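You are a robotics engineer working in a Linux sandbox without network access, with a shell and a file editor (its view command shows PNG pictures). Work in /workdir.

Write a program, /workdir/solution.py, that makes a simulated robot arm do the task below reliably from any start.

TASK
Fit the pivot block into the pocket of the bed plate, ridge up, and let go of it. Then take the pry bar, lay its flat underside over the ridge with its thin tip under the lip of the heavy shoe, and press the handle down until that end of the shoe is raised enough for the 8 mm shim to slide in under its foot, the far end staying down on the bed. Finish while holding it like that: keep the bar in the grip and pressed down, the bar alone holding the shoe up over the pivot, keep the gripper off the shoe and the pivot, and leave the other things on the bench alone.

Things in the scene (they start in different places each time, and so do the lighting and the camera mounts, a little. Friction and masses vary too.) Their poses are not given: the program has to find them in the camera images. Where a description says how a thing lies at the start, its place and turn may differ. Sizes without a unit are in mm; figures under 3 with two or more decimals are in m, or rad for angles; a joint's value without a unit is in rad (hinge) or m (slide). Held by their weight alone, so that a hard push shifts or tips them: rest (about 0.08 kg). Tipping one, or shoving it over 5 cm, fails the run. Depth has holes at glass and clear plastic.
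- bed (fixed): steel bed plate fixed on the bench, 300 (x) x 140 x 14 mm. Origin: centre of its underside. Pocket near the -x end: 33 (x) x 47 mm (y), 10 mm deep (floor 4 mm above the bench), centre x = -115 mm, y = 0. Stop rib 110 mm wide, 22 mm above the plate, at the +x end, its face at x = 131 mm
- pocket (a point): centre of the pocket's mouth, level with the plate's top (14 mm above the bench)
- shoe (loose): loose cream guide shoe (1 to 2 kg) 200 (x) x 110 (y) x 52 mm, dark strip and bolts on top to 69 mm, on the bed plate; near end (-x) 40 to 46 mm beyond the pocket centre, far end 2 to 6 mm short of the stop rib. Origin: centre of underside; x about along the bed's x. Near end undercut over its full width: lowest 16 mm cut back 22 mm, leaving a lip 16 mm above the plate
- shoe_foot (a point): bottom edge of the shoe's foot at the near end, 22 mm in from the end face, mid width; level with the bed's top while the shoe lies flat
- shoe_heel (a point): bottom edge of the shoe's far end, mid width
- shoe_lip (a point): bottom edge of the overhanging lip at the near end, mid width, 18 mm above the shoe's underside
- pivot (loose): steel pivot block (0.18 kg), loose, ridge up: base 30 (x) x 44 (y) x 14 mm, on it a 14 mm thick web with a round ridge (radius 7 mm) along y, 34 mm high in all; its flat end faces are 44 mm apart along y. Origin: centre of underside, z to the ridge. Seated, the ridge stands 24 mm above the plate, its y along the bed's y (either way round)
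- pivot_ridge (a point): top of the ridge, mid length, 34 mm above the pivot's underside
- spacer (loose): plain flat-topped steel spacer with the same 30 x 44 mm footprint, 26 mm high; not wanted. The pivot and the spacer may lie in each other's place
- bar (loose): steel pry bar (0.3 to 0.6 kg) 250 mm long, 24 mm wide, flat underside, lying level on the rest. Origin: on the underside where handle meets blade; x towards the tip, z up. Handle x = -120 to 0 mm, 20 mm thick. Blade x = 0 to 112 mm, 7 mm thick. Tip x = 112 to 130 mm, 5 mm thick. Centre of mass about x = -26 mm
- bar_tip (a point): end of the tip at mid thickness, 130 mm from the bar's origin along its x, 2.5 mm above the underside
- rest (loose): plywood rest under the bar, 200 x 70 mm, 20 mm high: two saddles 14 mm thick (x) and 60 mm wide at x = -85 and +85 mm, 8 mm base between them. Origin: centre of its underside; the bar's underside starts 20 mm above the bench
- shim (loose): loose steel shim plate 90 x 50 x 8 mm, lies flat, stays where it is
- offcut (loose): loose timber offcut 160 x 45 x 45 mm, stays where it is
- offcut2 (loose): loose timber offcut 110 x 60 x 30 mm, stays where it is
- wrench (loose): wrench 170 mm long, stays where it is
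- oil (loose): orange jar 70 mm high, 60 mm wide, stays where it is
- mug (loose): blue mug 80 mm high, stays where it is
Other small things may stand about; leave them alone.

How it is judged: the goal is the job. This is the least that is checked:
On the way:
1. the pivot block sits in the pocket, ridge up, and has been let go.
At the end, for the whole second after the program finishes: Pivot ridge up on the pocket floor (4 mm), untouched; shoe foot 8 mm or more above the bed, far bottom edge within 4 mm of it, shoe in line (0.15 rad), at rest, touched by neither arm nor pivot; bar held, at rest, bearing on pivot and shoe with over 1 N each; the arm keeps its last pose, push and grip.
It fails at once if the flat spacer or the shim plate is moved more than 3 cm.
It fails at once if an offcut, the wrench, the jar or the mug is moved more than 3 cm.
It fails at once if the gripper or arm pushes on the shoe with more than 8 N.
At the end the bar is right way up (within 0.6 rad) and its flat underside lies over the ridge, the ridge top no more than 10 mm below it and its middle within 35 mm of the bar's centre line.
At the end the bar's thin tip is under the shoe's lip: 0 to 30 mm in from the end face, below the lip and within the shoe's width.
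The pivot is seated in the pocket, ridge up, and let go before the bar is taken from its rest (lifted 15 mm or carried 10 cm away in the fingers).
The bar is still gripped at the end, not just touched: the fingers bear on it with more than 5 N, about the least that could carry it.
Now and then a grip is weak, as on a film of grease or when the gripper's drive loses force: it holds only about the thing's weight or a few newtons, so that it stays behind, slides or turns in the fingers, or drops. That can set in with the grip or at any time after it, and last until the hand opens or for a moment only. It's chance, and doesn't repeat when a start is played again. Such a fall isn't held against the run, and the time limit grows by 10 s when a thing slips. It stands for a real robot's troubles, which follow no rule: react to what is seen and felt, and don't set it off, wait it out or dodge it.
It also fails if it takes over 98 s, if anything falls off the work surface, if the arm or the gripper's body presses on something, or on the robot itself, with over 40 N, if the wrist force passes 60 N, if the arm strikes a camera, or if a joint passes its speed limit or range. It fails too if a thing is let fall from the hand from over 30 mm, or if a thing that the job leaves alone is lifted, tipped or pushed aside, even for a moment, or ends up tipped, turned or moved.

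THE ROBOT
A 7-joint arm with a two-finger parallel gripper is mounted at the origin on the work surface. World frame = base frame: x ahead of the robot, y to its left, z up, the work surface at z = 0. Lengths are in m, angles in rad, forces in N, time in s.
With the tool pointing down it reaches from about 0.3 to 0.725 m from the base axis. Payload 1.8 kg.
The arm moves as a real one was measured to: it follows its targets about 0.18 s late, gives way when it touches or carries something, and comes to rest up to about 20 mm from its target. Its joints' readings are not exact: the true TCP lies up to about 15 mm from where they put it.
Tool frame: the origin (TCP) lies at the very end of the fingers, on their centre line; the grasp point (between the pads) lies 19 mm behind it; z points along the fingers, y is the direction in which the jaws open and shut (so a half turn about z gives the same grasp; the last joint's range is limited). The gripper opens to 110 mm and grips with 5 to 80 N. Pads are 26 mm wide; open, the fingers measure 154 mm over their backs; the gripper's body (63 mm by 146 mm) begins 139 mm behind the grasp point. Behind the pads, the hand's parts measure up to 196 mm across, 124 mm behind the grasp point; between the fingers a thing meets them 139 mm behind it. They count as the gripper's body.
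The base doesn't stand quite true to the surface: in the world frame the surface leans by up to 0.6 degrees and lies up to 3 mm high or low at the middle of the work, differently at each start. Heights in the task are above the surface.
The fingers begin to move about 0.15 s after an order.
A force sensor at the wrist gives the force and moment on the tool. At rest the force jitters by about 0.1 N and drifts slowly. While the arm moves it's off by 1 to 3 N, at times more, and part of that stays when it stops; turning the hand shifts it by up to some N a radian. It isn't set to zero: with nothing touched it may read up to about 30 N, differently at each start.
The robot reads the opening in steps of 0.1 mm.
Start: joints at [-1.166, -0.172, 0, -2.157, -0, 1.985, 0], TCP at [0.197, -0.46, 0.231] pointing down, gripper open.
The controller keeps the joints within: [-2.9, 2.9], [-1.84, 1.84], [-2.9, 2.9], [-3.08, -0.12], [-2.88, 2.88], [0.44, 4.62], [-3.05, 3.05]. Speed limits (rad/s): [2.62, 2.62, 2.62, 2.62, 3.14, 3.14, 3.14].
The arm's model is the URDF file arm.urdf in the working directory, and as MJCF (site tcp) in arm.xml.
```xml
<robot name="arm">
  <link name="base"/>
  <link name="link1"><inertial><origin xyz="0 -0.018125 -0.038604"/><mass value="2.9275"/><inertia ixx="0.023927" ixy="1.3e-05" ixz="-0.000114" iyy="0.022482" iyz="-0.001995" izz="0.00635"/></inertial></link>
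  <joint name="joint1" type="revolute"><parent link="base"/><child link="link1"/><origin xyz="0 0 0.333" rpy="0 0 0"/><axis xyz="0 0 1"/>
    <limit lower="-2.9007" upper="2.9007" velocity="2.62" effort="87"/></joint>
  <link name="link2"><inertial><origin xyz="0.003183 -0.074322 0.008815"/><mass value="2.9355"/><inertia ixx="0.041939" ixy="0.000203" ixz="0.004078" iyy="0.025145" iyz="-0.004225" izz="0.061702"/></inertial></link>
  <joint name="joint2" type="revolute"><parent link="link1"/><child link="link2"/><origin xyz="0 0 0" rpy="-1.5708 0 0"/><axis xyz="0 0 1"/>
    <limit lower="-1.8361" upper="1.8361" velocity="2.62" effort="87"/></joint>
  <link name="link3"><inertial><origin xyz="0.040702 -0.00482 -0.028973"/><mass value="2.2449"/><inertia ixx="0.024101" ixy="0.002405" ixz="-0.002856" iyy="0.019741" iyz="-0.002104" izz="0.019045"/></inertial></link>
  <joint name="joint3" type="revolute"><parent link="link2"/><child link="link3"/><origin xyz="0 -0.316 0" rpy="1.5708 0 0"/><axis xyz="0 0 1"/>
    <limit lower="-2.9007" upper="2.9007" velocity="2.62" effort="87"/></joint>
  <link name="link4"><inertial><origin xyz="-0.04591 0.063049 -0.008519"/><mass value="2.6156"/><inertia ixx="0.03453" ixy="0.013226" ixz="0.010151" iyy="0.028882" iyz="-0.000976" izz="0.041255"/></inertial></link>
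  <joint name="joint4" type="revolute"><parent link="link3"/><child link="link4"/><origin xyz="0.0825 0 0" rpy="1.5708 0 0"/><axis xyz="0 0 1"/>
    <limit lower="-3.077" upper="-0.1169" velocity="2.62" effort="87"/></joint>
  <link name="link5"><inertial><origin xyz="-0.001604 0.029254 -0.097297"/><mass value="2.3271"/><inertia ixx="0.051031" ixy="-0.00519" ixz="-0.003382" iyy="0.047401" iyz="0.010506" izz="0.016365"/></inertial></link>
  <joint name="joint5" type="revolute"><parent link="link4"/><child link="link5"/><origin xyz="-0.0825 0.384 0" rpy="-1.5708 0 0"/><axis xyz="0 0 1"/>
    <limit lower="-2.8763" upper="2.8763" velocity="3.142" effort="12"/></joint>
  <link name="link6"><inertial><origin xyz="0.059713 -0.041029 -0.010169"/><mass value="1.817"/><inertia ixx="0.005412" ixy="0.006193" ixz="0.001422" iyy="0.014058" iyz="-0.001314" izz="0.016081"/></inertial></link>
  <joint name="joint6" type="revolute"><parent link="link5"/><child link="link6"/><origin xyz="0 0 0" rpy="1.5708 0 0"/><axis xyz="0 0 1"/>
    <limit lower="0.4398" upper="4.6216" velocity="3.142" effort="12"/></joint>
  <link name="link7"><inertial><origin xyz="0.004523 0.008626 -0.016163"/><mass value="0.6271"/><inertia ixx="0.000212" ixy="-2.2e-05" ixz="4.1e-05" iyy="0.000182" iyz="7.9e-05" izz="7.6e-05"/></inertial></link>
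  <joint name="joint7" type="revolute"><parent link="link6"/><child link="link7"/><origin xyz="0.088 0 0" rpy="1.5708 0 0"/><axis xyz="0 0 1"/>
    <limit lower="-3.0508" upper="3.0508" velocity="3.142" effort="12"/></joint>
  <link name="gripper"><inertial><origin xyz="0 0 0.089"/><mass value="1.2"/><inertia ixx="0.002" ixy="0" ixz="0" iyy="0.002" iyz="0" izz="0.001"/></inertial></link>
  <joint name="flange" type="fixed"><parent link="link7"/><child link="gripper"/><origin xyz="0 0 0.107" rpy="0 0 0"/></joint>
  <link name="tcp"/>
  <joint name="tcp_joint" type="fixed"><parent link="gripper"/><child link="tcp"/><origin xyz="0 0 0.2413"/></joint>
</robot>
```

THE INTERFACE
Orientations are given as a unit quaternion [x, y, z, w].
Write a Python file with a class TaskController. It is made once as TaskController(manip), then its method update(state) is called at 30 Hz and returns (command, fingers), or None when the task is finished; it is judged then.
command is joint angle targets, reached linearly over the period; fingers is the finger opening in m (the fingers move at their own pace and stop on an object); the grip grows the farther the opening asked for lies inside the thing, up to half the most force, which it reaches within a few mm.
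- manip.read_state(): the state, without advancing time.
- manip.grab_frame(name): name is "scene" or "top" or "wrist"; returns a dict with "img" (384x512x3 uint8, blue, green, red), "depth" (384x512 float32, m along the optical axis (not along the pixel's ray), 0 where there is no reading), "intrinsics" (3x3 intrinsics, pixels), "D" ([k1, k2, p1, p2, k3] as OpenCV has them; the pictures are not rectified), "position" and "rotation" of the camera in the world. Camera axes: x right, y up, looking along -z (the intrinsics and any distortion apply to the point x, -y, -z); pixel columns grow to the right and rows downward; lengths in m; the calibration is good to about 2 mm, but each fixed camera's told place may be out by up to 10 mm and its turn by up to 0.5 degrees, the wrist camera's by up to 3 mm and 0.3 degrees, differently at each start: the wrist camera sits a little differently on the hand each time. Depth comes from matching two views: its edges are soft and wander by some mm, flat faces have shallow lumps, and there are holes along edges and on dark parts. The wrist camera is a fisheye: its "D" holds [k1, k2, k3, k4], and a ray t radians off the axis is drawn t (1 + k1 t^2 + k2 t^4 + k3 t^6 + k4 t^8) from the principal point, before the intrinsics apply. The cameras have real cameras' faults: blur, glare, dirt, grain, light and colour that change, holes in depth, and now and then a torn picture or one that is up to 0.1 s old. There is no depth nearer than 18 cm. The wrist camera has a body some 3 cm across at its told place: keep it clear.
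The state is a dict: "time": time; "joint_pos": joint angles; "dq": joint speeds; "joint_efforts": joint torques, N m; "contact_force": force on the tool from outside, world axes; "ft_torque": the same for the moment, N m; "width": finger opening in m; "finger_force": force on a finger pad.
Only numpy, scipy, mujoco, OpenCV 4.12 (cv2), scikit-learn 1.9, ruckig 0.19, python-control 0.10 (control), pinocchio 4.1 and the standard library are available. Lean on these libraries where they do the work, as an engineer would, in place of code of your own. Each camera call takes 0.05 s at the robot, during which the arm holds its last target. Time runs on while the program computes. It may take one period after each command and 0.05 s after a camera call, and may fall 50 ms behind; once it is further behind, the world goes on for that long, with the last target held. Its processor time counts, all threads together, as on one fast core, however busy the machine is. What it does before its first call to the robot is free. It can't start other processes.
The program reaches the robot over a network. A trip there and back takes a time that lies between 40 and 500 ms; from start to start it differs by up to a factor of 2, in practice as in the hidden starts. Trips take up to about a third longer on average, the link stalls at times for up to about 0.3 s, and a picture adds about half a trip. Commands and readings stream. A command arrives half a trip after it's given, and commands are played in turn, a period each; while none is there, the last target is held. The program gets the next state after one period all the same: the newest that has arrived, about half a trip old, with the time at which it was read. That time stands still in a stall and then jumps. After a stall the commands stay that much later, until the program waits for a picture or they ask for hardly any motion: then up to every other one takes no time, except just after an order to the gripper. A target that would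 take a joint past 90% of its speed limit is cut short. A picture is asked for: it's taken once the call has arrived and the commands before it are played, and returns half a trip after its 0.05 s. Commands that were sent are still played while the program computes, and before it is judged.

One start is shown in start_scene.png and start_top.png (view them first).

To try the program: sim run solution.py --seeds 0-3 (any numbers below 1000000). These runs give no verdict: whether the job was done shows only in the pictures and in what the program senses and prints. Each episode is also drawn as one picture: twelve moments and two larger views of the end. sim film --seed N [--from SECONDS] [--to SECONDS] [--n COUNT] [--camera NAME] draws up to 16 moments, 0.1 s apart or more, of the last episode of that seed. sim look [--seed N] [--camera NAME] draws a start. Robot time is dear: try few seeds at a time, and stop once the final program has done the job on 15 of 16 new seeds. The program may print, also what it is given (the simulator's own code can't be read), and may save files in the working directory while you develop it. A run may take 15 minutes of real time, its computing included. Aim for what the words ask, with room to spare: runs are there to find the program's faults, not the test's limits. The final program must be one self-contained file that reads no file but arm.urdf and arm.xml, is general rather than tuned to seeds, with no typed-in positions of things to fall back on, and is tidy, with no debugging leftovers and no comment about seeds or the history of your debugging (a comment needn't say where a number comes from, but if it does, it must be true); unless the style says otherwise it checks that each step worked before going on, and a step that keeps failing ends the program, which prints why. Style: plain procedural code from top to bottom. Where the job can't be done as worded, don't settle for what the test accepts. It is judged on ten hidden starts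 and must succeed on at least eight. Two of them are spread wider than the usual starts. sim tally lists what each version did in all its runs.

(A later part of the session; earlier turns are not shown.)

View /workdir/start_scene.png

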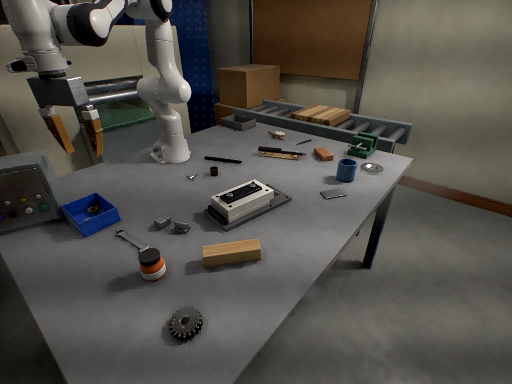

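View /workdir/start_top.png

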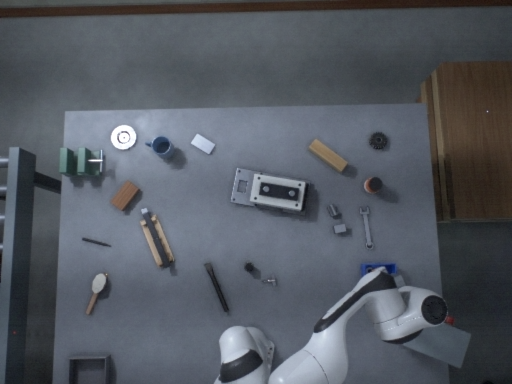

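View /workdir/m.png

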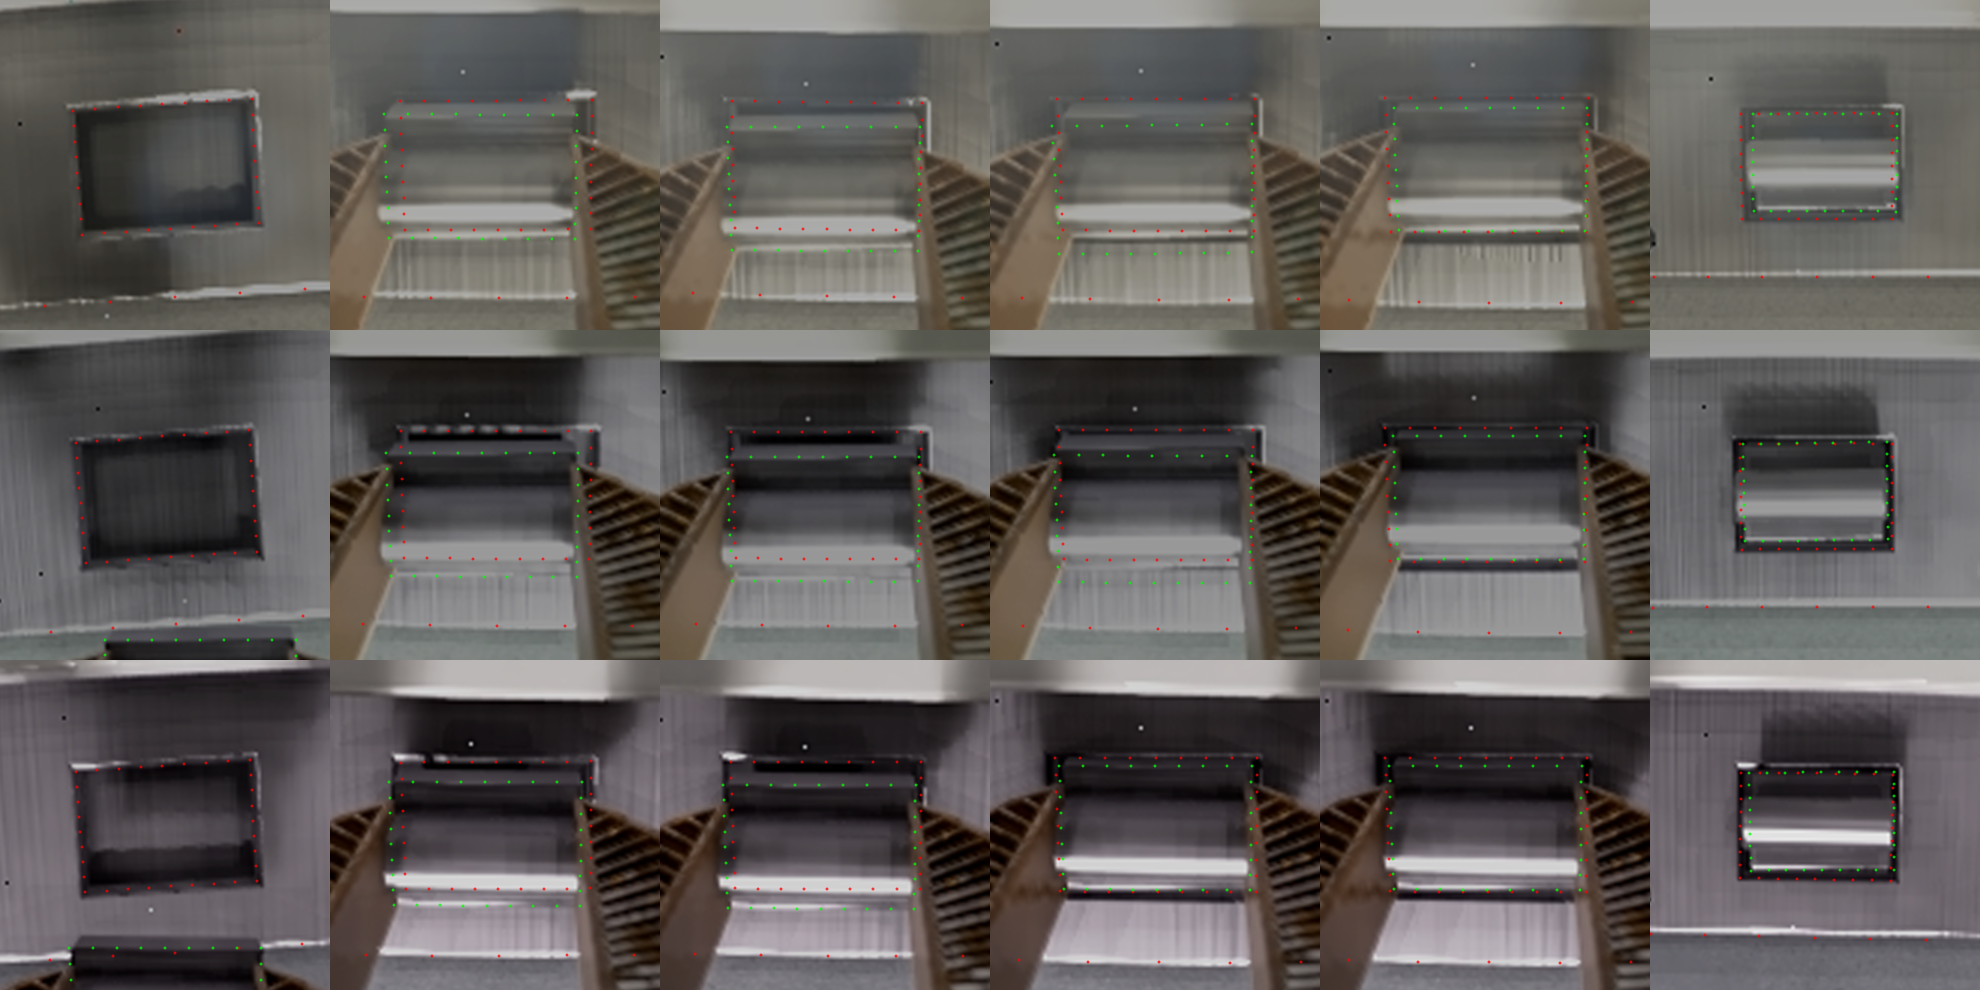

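```bash
cd /workdir; cat > t3.py <<'E'
import sys,pickle,glob,time
import solution as S
from solution import *
np.set_printoptions(precision=2,suppress=True,linewidth=200)
def mk(stages,sens=0,px=2500,clip=.03):
  def refine(view, layout_of, names, leeway):
    leeway = np.array(leeway, float)
    p = np.zeros(len(leeway))
    ids = [PARTS.body(name).id for name in names]
    rough = np.isin(cast(layout_of(p), view.eye, view.rays[::4, ::4])[1], ids)
    area = np.kron(ndimage.binary_dilation(rough, iterations=4), np.ones((4, 4), bool)) & view.valid
    fine = max(1, int(np.sqrt(area.sum() / px)))
    for ds, blur, step, rounds,fs in stages:
        stride=fine+ds
        rows, cols = ndimage.find_objects(area.astype(int))[0]
        window = np.s_[rows.start:rows.stop:stride, cols.start:cols.stop:stride]
        used = area[window]
        rays, depth = view.rays[window][used], view.depth[window][used]
        weight = cv2.GaussianBlur(used.astype(float), (0, 0), blur / stride)[used]
        image = np.zeros(used.shape)
        def misfit(p):
            image[used] = np.clip(cast(layout_of(p), view.eye, rays)[0] - depth, -clip,clip)
            return np.r_[cv2.GaussianBlur(image, (0, 0), blur / stride)[used] / weight / MM, p / leeway]
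        def slope(p):
            return np.transpose([(misfit(p + d) - misfit(p - d)) / (2 * d.sum()) for d in np.diag(leeway * step)])
        start = p
        p = start + least_squares(lambda d: misfit(start + d), np.zeros(len(p)), lambda d: slope(start + d),
                                  loss=fs[0], f_scale=fs[1], x_scale=leeway, max_nfev=rounds).x
    return layout_of(p),p
  return refine
V={'cur':mk([(1,4,.3,5,('cauchy',6)),(0,1.5,.12,4,('cauchy',2.25))]),
'more':mk([(1,4,.3,12,('cauchy',6)),(0,1.5,.12,12,('cauchy',2.25))]),
'soft':mk([(1,4,.3,5,('soft_l1',6)),(0,2.5,.15,5,('soft_l1',3))]),
'softpx':mk([(1,4,.3,5,('soft_l1',6)),(0,2.5,.15,5,('soft_l1',3))],px=8000),
'softpxclip':mk([(1,4,.3,5,('soft_l1',6)),(0,2.5,.15,5,('soft_l1',3))],px=8000,clip=.012),
'linclip':mk([(1,4,.3,5,('linear',6)),(0,2.5,.15,5,('linear',3))],px=8000,clip=.012),
}
rng=np.random.default_rng(0)
for name,rf in V.items():
  spread=[];piv=[];hov=[];t=time.process_time()
  for fn in sorted(glob.glob('data/run*')):
    log,fr,top=pickle.load(open(fn,'rb'))
    rel=[i for i,f in enumerate(fr) if i>2 and f['width']>.1][0]
    def V_(i):
        f=fr[i]; lay={}
        for n,l,a in f['fits']: lay.update(l)
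        return wrist_view(f['frame'],f['tool'],f['mount'],f['width']),lay
    v,lay=V_(rel); out=[]
    for k in range(4):
        b=lay['bed']@pose(*rng.normal(0,.0015,2)); s=lay['shoe']@pose(*rng.normal(0,.0015,2))
        l,p=rf(v,lambda p:{**lay,'bed':b@pose(POCKET_X+p[0],p[1],0,p[2])@pose(-POCKET_X),'shoe':s@pose(p[3],p[4],0,p[5])},['bed','shoe'],[.005,.005,.04]*2)
        out.append(coords(inv(lay['bed']@pose(POCKET_X))@l['bed']@pose(POCKET_X))[:2]*1e3)
    l2,p=rf(v,lambda p:{**l,'pivot':lay['pivot']@pose(*p)},['pivot'],[.003,.003,.005,.05,.1,.1])
    piv.append(coords(inv(l['bed']@pose(POCKET_X))@l2['pivot'])[:2]*1e3); spread.append(np.std(out,0))
    o=[];l0=V_(3)[1]
    for i in range(3,rel):
        v,lay=V_(i)
        if 'bed' not in lay or not any('bed' in n for n,_,_ in fr[i]['fits']): continue
        def sh(p):
            T=l0['bed']@pose(POCKET_X+p[0],p[1],0,p[2])@pose(-POCKET_X)@inv(l0['bed']); return {**lay,'bed':T@l0['bed'],'shoe':T@l0['shoe']}
        o.append(rf(v,sh,['bed','shoe'],[.005,.005,.04])[1][:2]*1e3)
    hov.append(np.std(o,0,ddof=1))
  print(name,'start spread',np.mean(spread,0),'hover',np.mean(hov,0),'piv',np.array(piv).ravel(),'t',round(time.process_time()-t,1))
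E
OMP_NUM_THREADS=1 OPENBLAS_NUM_THREADS=1 python t3.py
```

```text
cur start spread [0.49 0.37] hover [0.22 0.14] piv [ 1.11 -0.83  1.21 -0.05  1.11 -1.02 -0.09 -0.88  0.94  0.17] t 5.1
more start spread [0.51 0.49] hover [0.21 0.21] piv [ 1.24 -0.91  1.44  0.62 -0.66 -1.09 -0.23 -0.71  0.98  0.31] t 10.5
soft start spread [0.38 0.34] hover [0.23 0.19] piv [ 1.22 -0.94  1.29  0.42  0.71 -2.23  0.54  0.05  1.61  0.49] t 5.9
softpx start spread [0.26 0.26] hover [0.16 0.29] piv [ 1.37 -0.81  1.45  0.4   1.29 -1.13 -0.06  0.01  0.96  0.88] t 11.6
softpxclip start spread [0.26 0.12] hover [0.19 0.3 ] piv [ 1.41 -0.99  1.65  0.16 -0.29 -1.21 -0.03 -0.32  0.81  0.7 ] t 11.7
linclip start spread [0.14 0.1 ] hover [0.17 0.26] piv [ 1.57 -1.    1.52 -0.05  0.5  -1.2  -0.15  0.11  0.97  0.73] t 11.9
```

```bash
cd /workdir; python - <<'E'
s=open('head.py').read()
s=s.replace("area.sum() / 2500","area.sum() / 6000")
s=s.replace("for stride, blur, step, rounds in ((fine + 1, 4.0, 0.3, 5), (fine, 1.5, 0.12, 4)):\n        rows, cols = ndimage.find_objects(area.astype(int))[0]\n","rows, cols = ndimage.find_objects(area.astype(int))[0]\n    for stride, blur, step, cap in ((fine + 2, 4.0, 0.3, 20 * MM), (fine, 2.5, 0.15, 12 * MM)):\n")
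s=s.replace("- depth, -0.03, 0.03)","- depth, -cap, cap)")
s=s.replace('loss="cauchy", f_scale=1.5 * blur, x_scale=leeway, max_nfev=rounds).x','x_scale=leeway, max_nfev=5).x')
a=s.index("GRIP_TILT ="); b=s.index("BODY_ROW = 315")
s=s[:a]+'''GRIP_TILTS = np.array([22, 16, 10]) * DEG  # the hand leans back over the handle to keep tip and shoe in view
TIP_DEPTH = 12 * MM  # how far the tip is slid under the lip
FOOT_LIFT = 13.5 * MM  # aimed for; the shim needs 8 mm
FIRM_GRIP = 30.0  # a sound grip reads 40 N on a finger pad
LEAST_GRIP = 12.0
FORCE_LIMIT = 22.0  # no step needs this much at the wrist
ATTEMPTS = 4

'''+s[b:]
s=s.replace("TIP_X = 130 * MM\n\nPIVOT_WIDTH","TIP_X = 130 * MM\nLIP_Z = 16 * MM\nPIVOT_WIDTH")
open('head.py','w').write(s)

s=open('tail.py').read()
def rep(a,b):
    global s
    assert s.count(a)==1,a
    s=s.replace(a,b)
def between(a,b,new):
    global s
    i=s.index(a); j=s.index(b,i); s=s[:i]+new+s[j:]
rep('''    blocks = [T[:2, 3] for _, T in search(view, {"pivot": pose()}, middle, 0.5, turns[:20:4], 40)
              if 0.28 < np.hypot(*T[:2, 3]) < 0.76]
''','''    blocks = [T[:2, 3] for _, T in search(view, {"pivot": pose()}, middle, 0.5, turns[:20:4], 60)
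              if T[0, 3] > 0.25 and 0.3 < np.hypot(*T[:2, 3]) < 0.78][:ATTEMPTS]
''')
between('''    return SimpleNamespace(fixture={"bed": bed''','def clear_height','''    return SimpleNamespace(
        fixture={"bed": bed, "shoe": bed @ pose(SHOE_X, 0, PLATE_TOP)}, fixture_measured=False,
        bar_home=rest @ pose(z=REST_TOP), blocks=np.reshape(blocks, (-1, 2)),
        obstacles=np.c_[grid(middle, 150, view.cell)[tall], heights[tall]])


def shift_survey(scene, shift):
    """Move what only the top camera has seen by the error that the wrist camera has revealed."""
    scene.obstacles[:, :2] += shift
    scene.bar_home = pose(*shift) @ scene.bar_home
    scene.fixture = {name: pose(*shift) @ T for name, T in scene.fixture.items()}


def measure_fixture(view, scene, others):
    """Find the bed and the shoe on it afresh. Returns whether they are in the view."""
    x, y, _, yaw = coords(scene.fixture["bed"])[:4]
    group = {"bed": pose(), "shoe": pose(SHOE_X, 0, PLATE_TOP)}
    bed = search(view, group, np.array([x, y]), 0.06, yaw + np.arange(-12, 13, 2) * DEG)[0][1]

    def placed(p):
        return {**others, "bed": bed @ pose(POCKET_X + p[0], p[1], 0, p[2]) @ pose(-POCKET_X),
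                "shoe": bed @ pose(SHOE_X - 0.1 + p[3], p[4], PLATE_TOP, p[5]) @ pose(0.1)}

    layout, agreement = refine(view, placed, list(group), [5 * MM, 5 * MM, 0.04] * 2)
    if agreement < 0.6:
        return False
    if not scene.fixture_measured:
        shift_survey(scene, (layout["shoe"] - scene.fixture["shoe"])[:2, 3])
    scene.fixture, scene.fixture_measured = {name: layout[name] for name in group}, True
    return True


def track_fixture(view, scene, others):
    """Follow the drift of the arm's readings by refitting the fixture as one piece."""
    layout = track(view, {**scene.fixture, **others}, list(scene.fixture))
    if layout:
        scene.fixture = {name: layout[name] for name in scene.fixture}


''')
rep("raises Retry if the held thing is gone.","raises Retry on a lost hold or a hard push.")
between('''    if robot.held and robot.state["width"]''','def hold','''    lost = robot.held and robot.state["width"] < robot.held - 5 * MM
    force = np.linalg.norm(robot.state["contact_force"] - robot.free_force)
    robot.strain = robot.strain + 1 if force > FORCE_LIMIT else min(robot.strain + 1, 0)
    if lost or robot.strain > 2:
        robot.speed, robot.push = np.zeros(7), np.zeros(6)
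        if lost:
            robot.held, robot.load = 0.0, 0.0
            robot.let_go_at = levelled(kinematics(robot.state["joint_pos"])[0], *robot.level)
            raise Retry("it left the fingers")
        robot.q, robot.strain = np.array(robot.state["joint_pos"]), -2 * RATE
        raise Retry(f"the hand met {force:.0f} N")


''')
between('def move(','def rise','''def path_through(poses):
    """A smooth path(0..1) through tool poses, and its length with turns counted as distance."""
    points = np.array([coords(T @ DOWN) for T in poses])
    azimuth = np.arctan2(points[:, 1], points[:, 0])
    points[:, 3] = azimuth + wrap(points[:, 3] - azimuth)
    legs = np.linalg.norm(np.diff(points, axis=0) * [1, 1, 1, 0.22, 0.3, 0.3], axis=1)
    knots = np.r_[0, np.cumsum(np.sqrt(legs + 1e-6))]
    spline = PchipInterpolator(knots / knots[-1], points)
    return lambda u: pose(*spline(u)) @ DOWN, legs.sum()


def move(robot, *targets, speed=0.4, load=None, push=None):
    """Move the TCP through the target poses without stopping."""
    path, length = path_through([tool_target(robot), *targets])
    seconds = max(0.35, 1.875 * length / speed, 2.4 * np.sqrt(length * len(targets)))
    yield from follow(robot, path, seconds, load, push)


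def within_easy_reach(robot, T):
    """Whether the arm gets to T with its elbow still well bent."""
    path, q = path_through([tool_target(robot), T])[0], robot.q
    try:
        for u in np.linspace(0, 1, 20):
            q = joints_for(path(u), q)
    except Failure:
        return False
    return q[3] < -0.95


''')
rep("        robot.q = q\n    return view","        robot.q, robot.free_force = q, view.force\n    return view")
rep('''    for _ in range(round(1.3 * RATE)):
        yield from hold(robot, 1 / RATE)
        if robot.state["finger_force"] > 2 * FIRM_GRIP:
            break
''','''    for _ in range(2 * RATE):
        yield from hold(robot, 1 / RATE)
        if robot.state["finger_force"] > FIRM_GRIP:
            break
    yield from hold(robot, 0.2)
''')
rep('''    robot.held, robot.fingers = 0.0, opening
    T = tool_target(robot)
''','''    T = tool_target(robot)
    if robot.held:
        robot.let_go_at = T
    robot.held, robot.fingers = 0.0, opening
''')
between('def in_hand','def report','''def in_hand(view, name, grasp, others):
    """The held part's pose in the tool frame, allowing for a slide or turn between the pads."""
    pads = pose(z=-0.012)
    size, sideways = (0.1, 2 * MM) if name == "bar" else (0.03, 0.01 * MM)
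    for turn in np.array([0, 1, -1, 2, -2, 3, -3, 4, -4]) * 0.012 / size:
        def placed(p):
            slip = pads @ pose(p[0], p[1], p[2], p[3], p[4] + turn) @ inv(pads)
            return {**others, name: view.tool @ slip @ grasp}

        layout, agreement = refine(view, placed, [name], [4 * MM, sideways, 4 * MM, sideways / size, 4 * MM / size])
        if agreement > 0.65:
            return inv(view.tool) @ layout[name]
    raise Retry("it is not seen in the fingers")


def put_back(robot, place):
    """Take the held part over everything to the pose it came from and lower it there."""
    hand = place @ inv(robot.grasp)
    if np.linalg.norm((hand - tool_target(robot))[:2, 3]) > 0.02:
        yield from rise(robot, 0.14)
        yield from move(robot, pose(z=0.14 - hand[2, 3]) @ hand, speed=0.3)
    yield from move(robot, pose(z=0.015) @ hand, hand, speed=0.15)
    yield from hold(robot, 0.2)


''')
i=s.index('# ---------------------------------------------------------------- seating the pivot')
s=s[:i]+'''# ---------------------------------------------------------------- seating the pivot

def pocket_pose(scene):
    """The pose of a pivot seated in the middle of the pocket."""
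    return scene.fixture["bed"] @ pose(POCKET_X, 0, POCKET_FLOOR)


def find_pivot(robot, scene, places):
    """Look at the given bench points in turn until the pivot is seen ridge up."""
    for place in places:
        robot.fingers = 0.11
        yield from move(robot, pose(*place, 0.13, coords(scene.fixture["bed"])[3]) @ pose(-0.03) @ DOWN, speed=0.5)
        view = yield from look(robot, 0.15)
        by_pocket = np.linalg.norm(place - pocket_pose(scene)[:2, 3]) < 0.13
        ground = scene.fixture if by_pocket and measure_fixture(view, scene, {}) else {}
        pivot = locate(view, "pivot", place, 0.24, np.arange(0, 180, 15) * DEG, [pose(), pose(z=PLATE_TOP)], ground)
        if pivot is not None and pivot[2, 2] > np.cos(30 * DEG):
            return pivot
    raise Failure("the pivot is nowhere to be seen ridge up")


def pick_pivot(robot, scene, pivot):
    """Grip the pivot by its end faces and lift it a little. Returns the pose it was taken from."""
    x, y, z, yaw = coords(pivot)[:4]
    easy_yaw = coords(scene.fixture["bed"])[3] * 0.75
    pivot = pose(x, y, max(z, 0.0), easy_yaw + wrap(2 * (yaw - easy_yaw)) / 2)
    hand = pose(z=17 * MM) @ DOWN
    robot.fingers = PIVOT_WIDTH + 18 * MM
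    yield from move(robot, pose(z=0.08) @ pivot @ hand, pose(z=0.04) @ pivot @ hand)
    view = yield from look(robot)
    ground = scene.fixture if scene.fixture_measured else {}
    pivot = track(view, {**ground, "pivot": pivot}, ["pivot"]).get("pivot", pivot)
    yield from move(robot, pose(z=0.025) @ pivot @ hand, pivot @ hand, speed=0.12)
    yield from hold(robot, 0.15)
    yield from grip(robot, PIVOT_WIDTH)
    robot.grasp = inv(hand)
    yield from move(robot, pose(z=0.02) @ pivot @ hand, speed=0.1, load=PIVOT_WEIGHT)


def watch_pivot(robot, view, ground):
    """Measure the pivot in the fingers; raises Retry if it can no longer be seated from this grip."""
    robot.grasp = in_hand(view, "pivot", robot.grasp, ground)
    tcp = inv(robot.grasp)[:3, 3]
    if -robot.grasp[2, 2] < np.cos(20 * DEG) or not 13 * MM < tcp[2] < 28 * MM or abs(tcp[0]) > 12 * MM:
        raise Retry("it has shifted too far in the fingers")
    return view.tool @ robot.grasp


def carry_pivot(robot, scene):
    """Carry the pivot round the shoe, no higher than need be, to just short of the pocket."""
    bed = scene.fixture["bed"]
    here = apply(inv(bed), tool_target(robot)[:3, 3])[:2]
    aside = 0.15 * np.sign(inv(bed)[1, 3])
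    route = [here]
    if here[0] > POCKET_X + 0.03:
        if here[1] / aside < 0.8:
            route.append([here[0], 0.8 * aside])
        route += [[min(here[0] - 0.03, 0.1), aside], [POCKET_X - 0.02, aside]]
    route.append([POCKET_X - 0.045, 0])
    route = apply(bed, np.c_[route, np.zeros(len(route))])[:, :2]
    height = clear_height(scene, np.linspace(route[:-1], route[1:], 20), 0.06)
    yaws = np.linspace(coords(tool_target(robot) @ DOWN)[3], coords(bed)[3], len(route))
    poses = [pose(*xy, height, yaw) @ inv(robot.grasp) for xy, yaw in zip(route, yaws)]
    yield from rise(robot, poses[0][2, 3])
    yield from move(robot, *poses[1:], speed=0.35)


def insert_pivot(robot, scene):
    """Line the held pivot up over the pocket and lower it in. Returns once it is on the floor."""
    for _ in range(ATTEMPTS):
        view = yield from look(robot)
        if measure_fixture(view, scene, {"pivot": view.tool @ robot.grasp}):
            break
    else:
        raise Failure("the wrist camera does not show the pocket")
    watch_pivot(robot, view, scene.fixture)
    press = np.array([0, 0, -1.5, 0, 0, 0])
    for _ in range(2):
        for _ in range(ATTEMPTS):
            yield from move(robot, pose(z=15 * MM) @ pocket_pose(scene) @ inv(robot.grasp), speed=0.12)
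            view = yield from look(robot, 0.5)
            pivot = watch_pivot(robot, view, scene.fixture)
            track_fixture(view, scene, {"pivot": pivot})
            if np.abs((inv(pocket_pose(scene)) @ pivot)[:2, 3]).max() < 0.9 * MM:
                break
        seat = pocket_pose(scene) @ inv(robot.grasp)
        yield from move(robot, pose(z=12 * MM) @ seat, seat, speed=0.025, push=press)
        view = yield from look(robot, touching=True)
        if (view.tool @ robot.grasp)[2, 3] > POCKET_FLOOR + 3 * MM:
            report(robot, "the pivot is caught on the rim; feeling for the pocket")

            def spiral(u):
                radius, angle = 7 * MM * np.sin(np.pi * u), 8 * np.pi * u
                return pose(radius * np.cos(angle), radius * np.sin(angle), 7 * MM) @ seat

            yield from move(robot, spiral(0), push=press)
            yield from follow(robot, spiral, 3.5, push=press)
            yield from move(robot, seat, push=2 * press)
            view = yield from look(robot, touching=True)
        robot.grasp = in_hand(view, "pivot", robot.grasp, scene.fixture)
        if (view.tool @ robot.grasp)[2, 3] < POCKET_FLOOR + 3 * MM:
            return
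        yield from move(robot, pose(z=18 * MM) @ seat)
    raise Retry("it does not go into the pocket")


def confirm_seated(robot, scene):
    """Back away from the pocket and check that the pivot stands free on its floor."""
    yield from rise(robot, 0.06)
    robot.fingers = 0.11
    yield from move(robot, pocket_pose(scene) @ pose(-0.04, 0, 0.1) @ DOWN, speed=0.25)
    view = yield from look(robot, 0.15)
    if not measure_fixture(view, scene, {"pivot": pocket_pose(scene)}):
        raise Retry("the pocket is not seen")
    seat = pocket_pose(scene)
    layout, agreement = refine(view, lambda p: {**scene.fixture, "pivot": seat @ pose(*p)}, ["pivot"],
                               [3 * MM, 3 * MM, 5 * MM, 0.05, 0.1, 0.1])
    error = coords(inv(seat) @ layout["pivot"])
    if agreement < 0.55 or np.any(np.abs(error) > [5 * MM, 5 * MM, 2.5 * MM, 0.2, 0.2, 0.1]):
        raise Retry("it does not sit on the pocket's floor")
    scene.fixture["pivot"] = seat @ pose(*np.clip(error[:2], -1.5 * MM, 1.5 * MM))
    report(robot, f"pivot seated and let go, {error[2] / MM:+.1f} mm from the pocket's floor")


def seat_pivot(robot, scene):
    """Get the pivot into the pocket and let go of it, starting over from where it lies if need be."""
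    pivot = home = yield from find_pivot(robot, scene, scene.blocks)
    shift = min(pivot[:2, 3] - scene.blocks, key=np.linalg.norm)
    if np.linalg.norm(shift) < 0.05 and not scene.fixture_measured:
        shift_survey(scene, shift)
    for _ in range(ATTEMPTS):
        robot.let_go_at = pivot
        try:
            if np.linalg.norm((pivot - pocket_pose(scene))[:3, 3]) > 3.5 * MM:
                yield from pick_pivot(robot, scene, pivot)
                home = pose(*home[:2, 3], 0, coords(tool_target(robot) @ DOWN)[3])
                view = yield from look(robot, 0.15)
                watch_pivot(robot, view, scene.fixture if scene.fixture_measured else {})
                check_grip(robot, FIRM_GRIP)
                report(robot, "pivot picked up")
                yield from carry_pivot(robot, scene)
                yield from insert_pivot(robot, scene)
                yield from release(robot, PIVOT_WIDTH + 18 * MM)
            yield from confirm_seated(robot, scene)
            return
        except Retry as why:
            report(robot, f"pivot: {why}")
        if robot.held:
            with suppress(Retry):
                yield from put_back(robot, home)
        yield from release(robot, PIVOT_WIDTH + 18 * MM)
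        yield from rise(robot, 0.12)
        pivot = yield from find_pivot(robot, scene, [T[:2, 3] for T in (robot.let_go_at, pocket_pose(scene), home)])
    raise Failure("the pivot could not be seated")


# ---------------------------------------------------------------- levering the shoe

def ridge_frame(scene):
    """On the ridge's axis at mid length, x along the bed."""
    return pose(*apply(scene.fixture["pivot"], [0, 0, RIDGE_AXIS_Z]), coords(scene.fixture["bed"])[3])


def bar_over_ridge(scene, slope, reach, gap=0.0):
    """The bar's pose when it dips by slope, gap above the ridge, with its tip reach beyond it."""
    return ridge_frame(scene) @ pose(pitch=slope) @ pose(reach - TIP_X, 0, RIDGE_RADIUS + gap)


def tip_in_shoe(shoe, bar):
    """The top edge of the bar's tip: in from the shoe's end face, off its middle, over its underside."""
    return apply(inv(shoe) @ bar, [TIP_X, 0, 5 * MM]) + [0.1, 0, 0]


def tip_at_shoe(scene, bar):
    depth, aside, height = tip_in_shoe(scene.fixture["shoe"], bar)
    return -6 * MM < depth < 0.04 and abs(aside) < 0.07 and height < 0.05


def find_bar(robot, scene, guesses):
    """Look for the bar near each guessed pose in turn. Returns its pose and the view it is in."""
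    on_rest = [pose(z=REST_TOP)]
    fallen = [pose(), pose(z=0.013, pitch=6 * DEG), pose(z=0.013, pitch=-6 * DEG),
              pose(z=0.025, pitch=-12 * DEG), pose(z=0.04, pitch=4 * DEG), pose(z=0.06, pitch=18 * DEG)]
    robot.fingers = 0.11
    for guess in guesses:
        x, y, _, yaw = coords(guess)[:4]
        yield from move(robot, pose(x, y, 0.15, yaw) @ pose(-0.04, pitch=-10 * DEG) @ DOWN, speed=0.5)
        view = yield from look(robot, 0.15)
        for rests, radius, span in ((on_rest, 0.06, 12), (on_rest + fallen, 0.1, 45)):
            yaws = yaw + np.linspace(-span, span, 9 + span // 3) * DEG
            bar = locate(view, "bar", np.array([x, y]), radius, yaws, rests, scene.fixture)
            if bar is not None and bar[2, 2] > np.cos(35 * DEG):
                return bar, view
    raise Failure("the bar is nowhere to be seen right way up")


def bar_grip(robot, scene, bar, view):
    """The tool pose in the bar's frame: near its centre of mass, as deep as the ground allows."""
    points = apply(inv(bar), view.points)
    beside = points[np.abs(np.abs(points[:, 1]) - 0.024) < 0.007]
    options = []
    for x in (-0.021, -0.035, -0.05, -0.065):
        under_fingers = beside[np.abs(beside[:, 0] - x) < 0.018, 2]
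        depth = max(-2 * MM, np.percentile(np.r_[under_fingers, -0.02], 85) + 5 * MM)
        options.append((depth - 0.2 * x, x, depth))
    _, x, depth = min(options)
    if depth > 13 * MM:
        raise Failure("there is no room for the fingers beside the bar's handle")
    for tilt in GRIP_TILTS:
        hand = pose(x, 0, depth, pitch=-tilt) @ DOWN
        if within_easy_reach(robot, bar_over_ridge(scene, -3 * DEG, 0.05) @ hand):
            break
    return hand


def watch_bar(robot, view, scene):
    """Measure the bar in the fingers; raises Retry if it has slipped since it was picked up."""
    robot.grasp = in_hand(view, "bar", robot.grasp, scene.fixture)
    slip = coords(scene.bar_hand @ robot.grasp @ pose(*scene.bar_hand[:3, 3])) - np.r_[scene.bar_hand[:3, 3], 0, 0, 0]
    if abs(slip[0]) > 15 * MM or abs(slip[2]) > 9 * MM or abs(slip[4]) > 10 * DEG:
        raise Retry("it has shifted too far in the fingers")
    return view.tool @ robot.grasp


def withdraw(robot, scene):
    """If the tip is at the shoe, let the shoe down and draw the bar back out."""
    tool, ridge = tool_target(robot), ridge_frame(scene)
    if not tip_at_shoe(scene, tool @ robot.grasp):
        return
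    depth, _, height = tip_in_shoe(scene.fixture["shoe"], tool @ robot.grasp)
    if depth > 0 and height > LIP_Z - 3 * MM:
        turn = (height - LIP_Z + 3 * MM) / (0.043 + depth)
        yield from follow(robot, lambda u: ridge @ pose(pitch=u * turn) @ inv(ridge) @ tool, 0.6 + 3 * turn,
                          load=BAR_WEIGHT)
    bar = tool_target(robot) @ robot.grasp
    yield from move(robot, bar @ pose(-depth - 0.02, 0, 2 * MM) @ inv(robot.grasp), speed=0.06, load=BAR_WEIGHT)


def pick_bar(robot, scene, bar, view):
    """Grip the bar's handle and lift it clear."""
    bar = pose(*coords(bar)[:5])
    hand = scene.bar_hand = bar_grip(robot, scene, bar, view)
    robot.fingers = BAR_WIDTH + 20 * MM
    yield from move(robot, pose(z=0.035) @ bar @ hand, speed=0.3)
    view = yield from look(robot)
    scene.empty_force = view.force
    bar = track(view, {**scene.fixture, "bar": bar}, ["bar"]).get("bar", bar)
    yield from move(robot, pose(z=0.022) @ bar @ hand, bar @ hand, speed=0.12)
    yield from hold(robot, 0.2)
    yield from grip(robot, BAR_WIDTH)
    robot.grasp = inv(hand)
    yield from withdraw(robot, scene)
    yield from move(robot, pose(z=0.022) @ tool_target(robot), speed=0.1, load=BAR_WEIGHT)
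    view = yield from look(robot, 0.15)
    watch_bar(robot, view, scene)
    check_grip(robot, FIRM_GRIP)


def carry_bar(robot, scene, slope):
    """Swing the bar into line with the bed and dip it, tip over the ridge and short of the shoe."""
    start, end = coords(tool_target(robot) @ robot.grasp), coords(bar_over_ridge(scene, 0.0, -0.025))
    end[3] = start[3] + wrap(end[3] - start[3])
    length = np.linspace([-0.12, 0, 0], [TIP_X, 0, 0], 12)
    height = clear_height(scene, [apply(pose(*p), length)[:, :2] for p in np.linspace(start, end, 15)], 0.045)
    lowest = apply(pose(*start), length)[:, 2].min()
    yield from rise(robot, tool_target(robot)[2, 3] + height - lowest)
    yield from move(robot, pose(*end[:2], height, end[3]) @ inv(robot.grasp),
                    bar_over_ridge(scene, slope, 0.01, 0.02) @ inv(robot.grasp), speed=0.35)


def slide_under_lip(robot, scene):
    """Bring the bar over the ridge and slide its tip under the lip. Returns its slope and reach."""
    ahead = apply(inv(ridge_frame(scene)) @ scene.fixture["shoe"], [-0.1, 0, 0])[0] + TIP_DEPTH
    gap = 1.5 * MM
    slope = np.arctan(24.5 * MM / ahead)  # the tip ends about 2 mm over the plate
    reach = (ahead - (RIDGE_RADIUS + gap) * np.sin(slope)) / np.cos(slope)

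    def hand(back, gap):
        return bar_over_ridge(scene, slope, reach - back, gap) @ inv(robot.grasp)

    yield from carry_bar(robot, scene, slope)
    view = yield from look(robot)
    track_fixture(view, scene, {"bar": watch_bar(robot, view, scene)})
    for _ in range(ATTEMPTS - 1):
        yield from move(robot, hand(0.023, 2 * gap), speed=0.1)
        view = yield from look(robot, 0.4)
        track_fixture(view, scene, {"bar": watch_bar(robot, view, scene)})
        scene.bar_weight = np.clip(scene.empty_force[2] - view.force[2], 3, 6)
        yield from move(robot, hand(0.02, gap), hand(0, gap), speed=0.04)
        view = yield from look(robot, touching=True)
        bar = watch_bar(robot, view, scene)
        track_fixture(view, scene, {"bar": bar})
        depth, _, height = tip_in_shoe(scene.fixture["shoe"], bar)
        report(robot, f"tip {depth / MM:.1f} mm under the lip")
        if depth > TIP_DEPTH - 5 * MM and height < LIP_Z:
            return slope, reach
    raise Retry("its tip does not go under the lip")


def measure_lever(robot, view, scene):
    """What the view and the wrist force say about the bar, the ridge and the tipped shoe."""
    robot.grasp = in_hand(view, "bar", robot.grasp, scene.fixture)
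    bar = view.tool @ robot.grasp

    def tipped(angle, x=0.0, y=0.0):
        return scene.fixture["shoe"] @ pose(0.1 + x, y, pitch=angle) @ pose(-0.1)

    depth, _, height = tip_in_shoe(scene.fixture["shoe"], bar)
    expected = max(0.0, (height - LIP_Z) / (0.2 - depth))
    layout = track(view, {**scene.fixture, "bar": bar, "shoe": tipped(expected)}, ["bed", "pivot", "shoe"])
    if layout:
        shift = layout["bed"] @ inv(scene.fixture["bed"])
        scene.fixture = {name: shift @ T for name, T in scene.fixture.items()}
    layout, agreement = max((refine(view, lambda p: {**scene.fixture, "bar": bar, "shoe": tipped(angle + p[0], *p[1:])},
                                    ["shoe"], [0.03, 3 * MM, 3 * MM]) for angle in (expected, 0.0)),
                            key=lambda fit: fit[1])
    if agreement < 0.5:
        raise Retry("the shoe is not seen ahead of it")
    ridge = apply(inv(bar), ridge_frame(scene)[:3, 3])
    return SimpleNamespace(
        lift=apply(layout["shoe"], [-0.078, 0, 0])[2] - PLATE_TOP, depth=tip_in_shoe(layout["shoe"], bar)[0],
        aside=ridge[1], gap=-ridge[2] - RIDGE_RADIUS, pressing=view.force[2] - scene.empty_force[2])


def press_handle(robot, scene, slope, reach):
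    """Roll the bar over the ridge until the shoe's foot is up and stays up."""
    goal, press = -1 * DEG, scene.bar_weight + 2.5
    for _ in range(ATTEMPTS + 1):
        def rolled(u):
            turn = u * (slope - goal)
            return bar_over_ridge(scene, slope - turn, reach + RIDGE_RADIUS * turn) @ inv(robot.grasp)

        ridge, force = ridge_frame(scene), np.array([0, 0, -press])
        push = np.r_[force, np.cross(ridge[:3, 3] - rolled(1)[:3, 3], force) - SHOE_MOMENT * ridge[:3, 1]]
        yield from move(robot, rolled(0), speed=0.05, push=robot.push if robot.push.any() else 0.6 * push)
        yield from follow(robot, rolled, 0.5 + 4 * abs(slope - goal), push=push)
        view = yield from look(robot, 0.4, touching=True)
        lever = measure_lever(robot, view, scene)
        report(robot, f"foot {lever.lift / MM:.1f} mm up, tip {lever.depth / MM:.1f} mm in, "
                      f"bar {lever.gap / MM:+.1f} mm from the ridge, hand pressing {lever.pressing:.1f} N, "
                      f"grip {robot.state['finger_force']:.0f} N")
        check_grip(robot, LEAST_GRIP)
        if not 4 * MM < lever.depth < 26 * MM or abs(lever.aside) > 15 * MM:
            raise Retry("it has slid out of place")
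        if abs(lever.lift - FOOT_LIFT) < 3 * MM and lever.gap < 2 * MM and lever.pressing > 0:
            if (yield from stays_put(robot)):
                return
        slope, reach = goal, reach + RIDGE_RADIUS * (slope - goal)
        goal -= np.clip((FOOT_LIFT - lever.lift) / reach, -0.1, 0.1)
        press += np.clip(1.5 - lever.pressing, 0, 2)
    raise Retry("the shoe does not come to rest at the right height")


def stays_put(robot):
    """Whether hand, grip and force stay as they are while the arm keeps its last target."""
    before = robot.manip.read_state()
    yield from hold(robot, 0.6, dither=False)
    check_grip(robot, LEAST_GRIP)
    moved = kinematics(robot.state["joint_pos"])[0] - kinematics(before["joint_pos"])[0]
    return (np.linalg.norm(moved[:3, 3]) < MM and abs(robot.state["finger_force"] - before["finger_force"]) < 5
            and np.linalg.norm(np.subtract(robot.state["contact_force"], before["contact_force"])) < 1.5)


def lever_shoe(robot, scene):
    """Lift the shoe's end with the bar, starting over from where the bar lies if need be."""
    bar, view = yield from find_bar(robot, scene, [scene.bar_home, scene.bar_home])
    scene.bar_home = pose(*coords(bar)[:4])
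    for _ in range(ATTEMPTS):
        robot.let_go_at, robot.grasp = bar, np.eye(4)
        try:
            yield from pick_bar(robot, scene, bar, view)
            report(robot, "bar picked up")
            slope, reach = yield from slide_under_lip(robot, scene)
            yield from press_handle(robot, scene, slope, reach)
            return
        except Retry as why:
            report(robot, f"bar: {why}")
        bar = tool_target(robot) @ robot.grasp
        lies_on_ridge = tip_at_shoe(scene, bar) and coords(bar)[4] < 8 * DEG
        if robot.held and not lies_on_ridge:
            with suppress(Retry):
                yield from withdraw(robot, scene)
                yield from put_back(robot, scene.bar_home)
        yield from release(robot, BAR_WIDTH + 20 * MM)
        yield from rise(robot, 0.14)
        last = robot.let_go_at @ robot.grasp
        bar, view = yield from find_bar(robot, scene, [last, last @ pose(0.05), scene.bar_home])
    raise Failure("the shoe could not be levered up")


# ---------------------------------------------------------------- the job

def do_job(robot):
    try:
        frame = robot.manip.grab_frame("wrist")
        robot.state = robot.manip.read_state()
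        robot.q, robot.free_force = np.array(robot.state["joint_pos"]), np.array(robot.state["contact_force"])
        robot.told_mount = inv(kinematics(robot.q)[0]) @ camera_pose(frame)
        scene = survey(robot.manip)
        yield from seat_pivot(robot, scene)
        yield from lever_shoe(robot, scene)
        report(robot, "done: the bar holds the shoe up")
    except (Failure, Retry) as why:
        report(robot, f"giving up: {why}")


class TaskController:
    def __init__(self, manip):
        self.robot = SimpleNamespace(
            manip=manip, state=None, ticks=0,
            q=None, speed=np.zeros(7), trim=SAG_TORQUE, load=0.0, push=np.zeros(6), free_force=None, strain=0,
            fingers=0.11, held=0.0, grasp=None, let_go_at=None,
            level=(np.eye(3), 0.0), told_mount=None, offsets=[])
        self.job = do_job(self.robot)

    def update(self, state):
        self.robot.state = state
        return next(self.job, None)
'''
rep("fit the view; None if it does not fit.","fit the view; empty if it does not fit.")
rep("return layout if agreement > 0.6 else None","return layout if agreement > 0.6 else {}")
rep('''    if robot.state["finger_force"] < FIRM_GRIP or abs(robot.state["width"] - width) > 5 * MM:
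        raise Retry(f"poor grip ({robot.state['width'] / MM:.0f} mm, {robot.state['finger_force']:.0f} N)")
''','''    check_grip(robot, FIRM_GRIP)
    if abs(robot.state["width"] - width) > 5 * MM:
        raise Retry(f"the fingers stopped at {robot.state['width'] / MM:.0f} mm")
''')
rep("def grip(robot",'''def check_grip(robot, least):
    if robot.state["finger_force"] < least:
        raise Retry(f"the grip is only {robot.state['finger_force']:.0f} N")


def grip(robot''')
rep(" and lift it a little. Returns the pose it was taken from."," and lift it a little.")
rep("if agreement > 0.5:\n            return layout[name]","if agreement > 0.6:\n            return layout[name]")
open('tail.py','w').write(s)
s=open('head.py').read()
s=s.replace("from types import","from contextlib import suppress\nfrom types import")
s=s.replace("takes up the difference\n","takes up the difference\nSHOE_MOMENT = 0.38  # about the ridge, for half the weight of a middling shoe\n")
open('head.py','w').write(s)
E
cat head.py tail.py > solution.py; rm head.py tail.py; python -c "import solution" && sh go.sh 2,6,7,8 > o.txt; grep -v "fit \[" o.txt | grep -v "look "
```

```text
seed 2: ran (31.5 s, 2.57 s of it while the program computed)
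  peaks (forces smoothed over 0.04 s; joint_speed as a share of its limit): {'wrist_N': 46.64, 'joint_speed': 0.73}
  printed:
      7.8 s  pivot picked up
     21.2 s  pivot seated and let go, +0.2 mm from the pocket's floor
     28.0 s  bar picked up
     30.0 s  giving up: the hand cannot reach [0.716 0.25  0.077]
    data/run_314052.pkl
seed 6: ran (30.61 s, 2.42 s of it while the program computed)
  peaks (forces smoothed over 0.04 s; joint_speed as a share of its limit): {'wrist_N': 44.75, 'joint_speed': 0.67}
  printed:
      7.7 s  pivot picked up
     19.6 s  pivot seated and let go, +0.4 mm from the pocket's floor
     26.8 s  bar picked up
     29.2 s  giving up: the hand cannot reach [0.65  0.34  0.066]
    data/run_351687.pkl
seed 7: ran (39.01 s, 3.56 s of it while the program computed)
  peaks (forces smoothed over 0.04 s; joint_speed as a share of its limit): {'wrist_N': 6.27, 'joint_speed': 0.59}
  printed:
      7.7 s  pivot picked up
     19.7 s  pivot seated and let go, +0.2 mm from the pocket's floor
     26.2 s  bar picked up
     32.9 s  tip 12.8 mm under the lip
     36.5 s  foot 15.0 mm up, tip 18.1 mm in, bar -0.2 mm from the ridge, hand pressing 1.0 N, grip 40 N
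     37.6 s  done: the bar holds the shoe up
    data/run_290010.pkl
seed 8: ran (41.76 s, 3.54 s of it while the program computed)
  peaks (forces smoothed over 0.04 s; joint_speed as a share of its limit): {'wrist_N': 5.69, 'joint_speed': 0.55}
  printed:
      8.6 s  pivot picked up
     21.3 s  pivot seated and let go, -0.2 mm from the pocket's floor
     28.2 s  bar picked up
     35.6 s  tip 13.5 mm under the lip
     39.1 s  foot 14.6 mm up, tip 16.0 mm in, bar -0.6 mm from the ridge, hand pressing 0.9 N, grip 40 N
     40.3 s  done: the bar holds the shoe up
    data/run_342002.pkl
seed 2 drawn, picture: /workdir/pics/film_12_2.png
seed 6 drawn, picture: /workdir/pics/film_12_6.png
seed 7 drawn, picture: /workdir/pics/film_12_7.png
seed 8 drawn, picture: /workdir/pics/film_12_8.png
4 run
```

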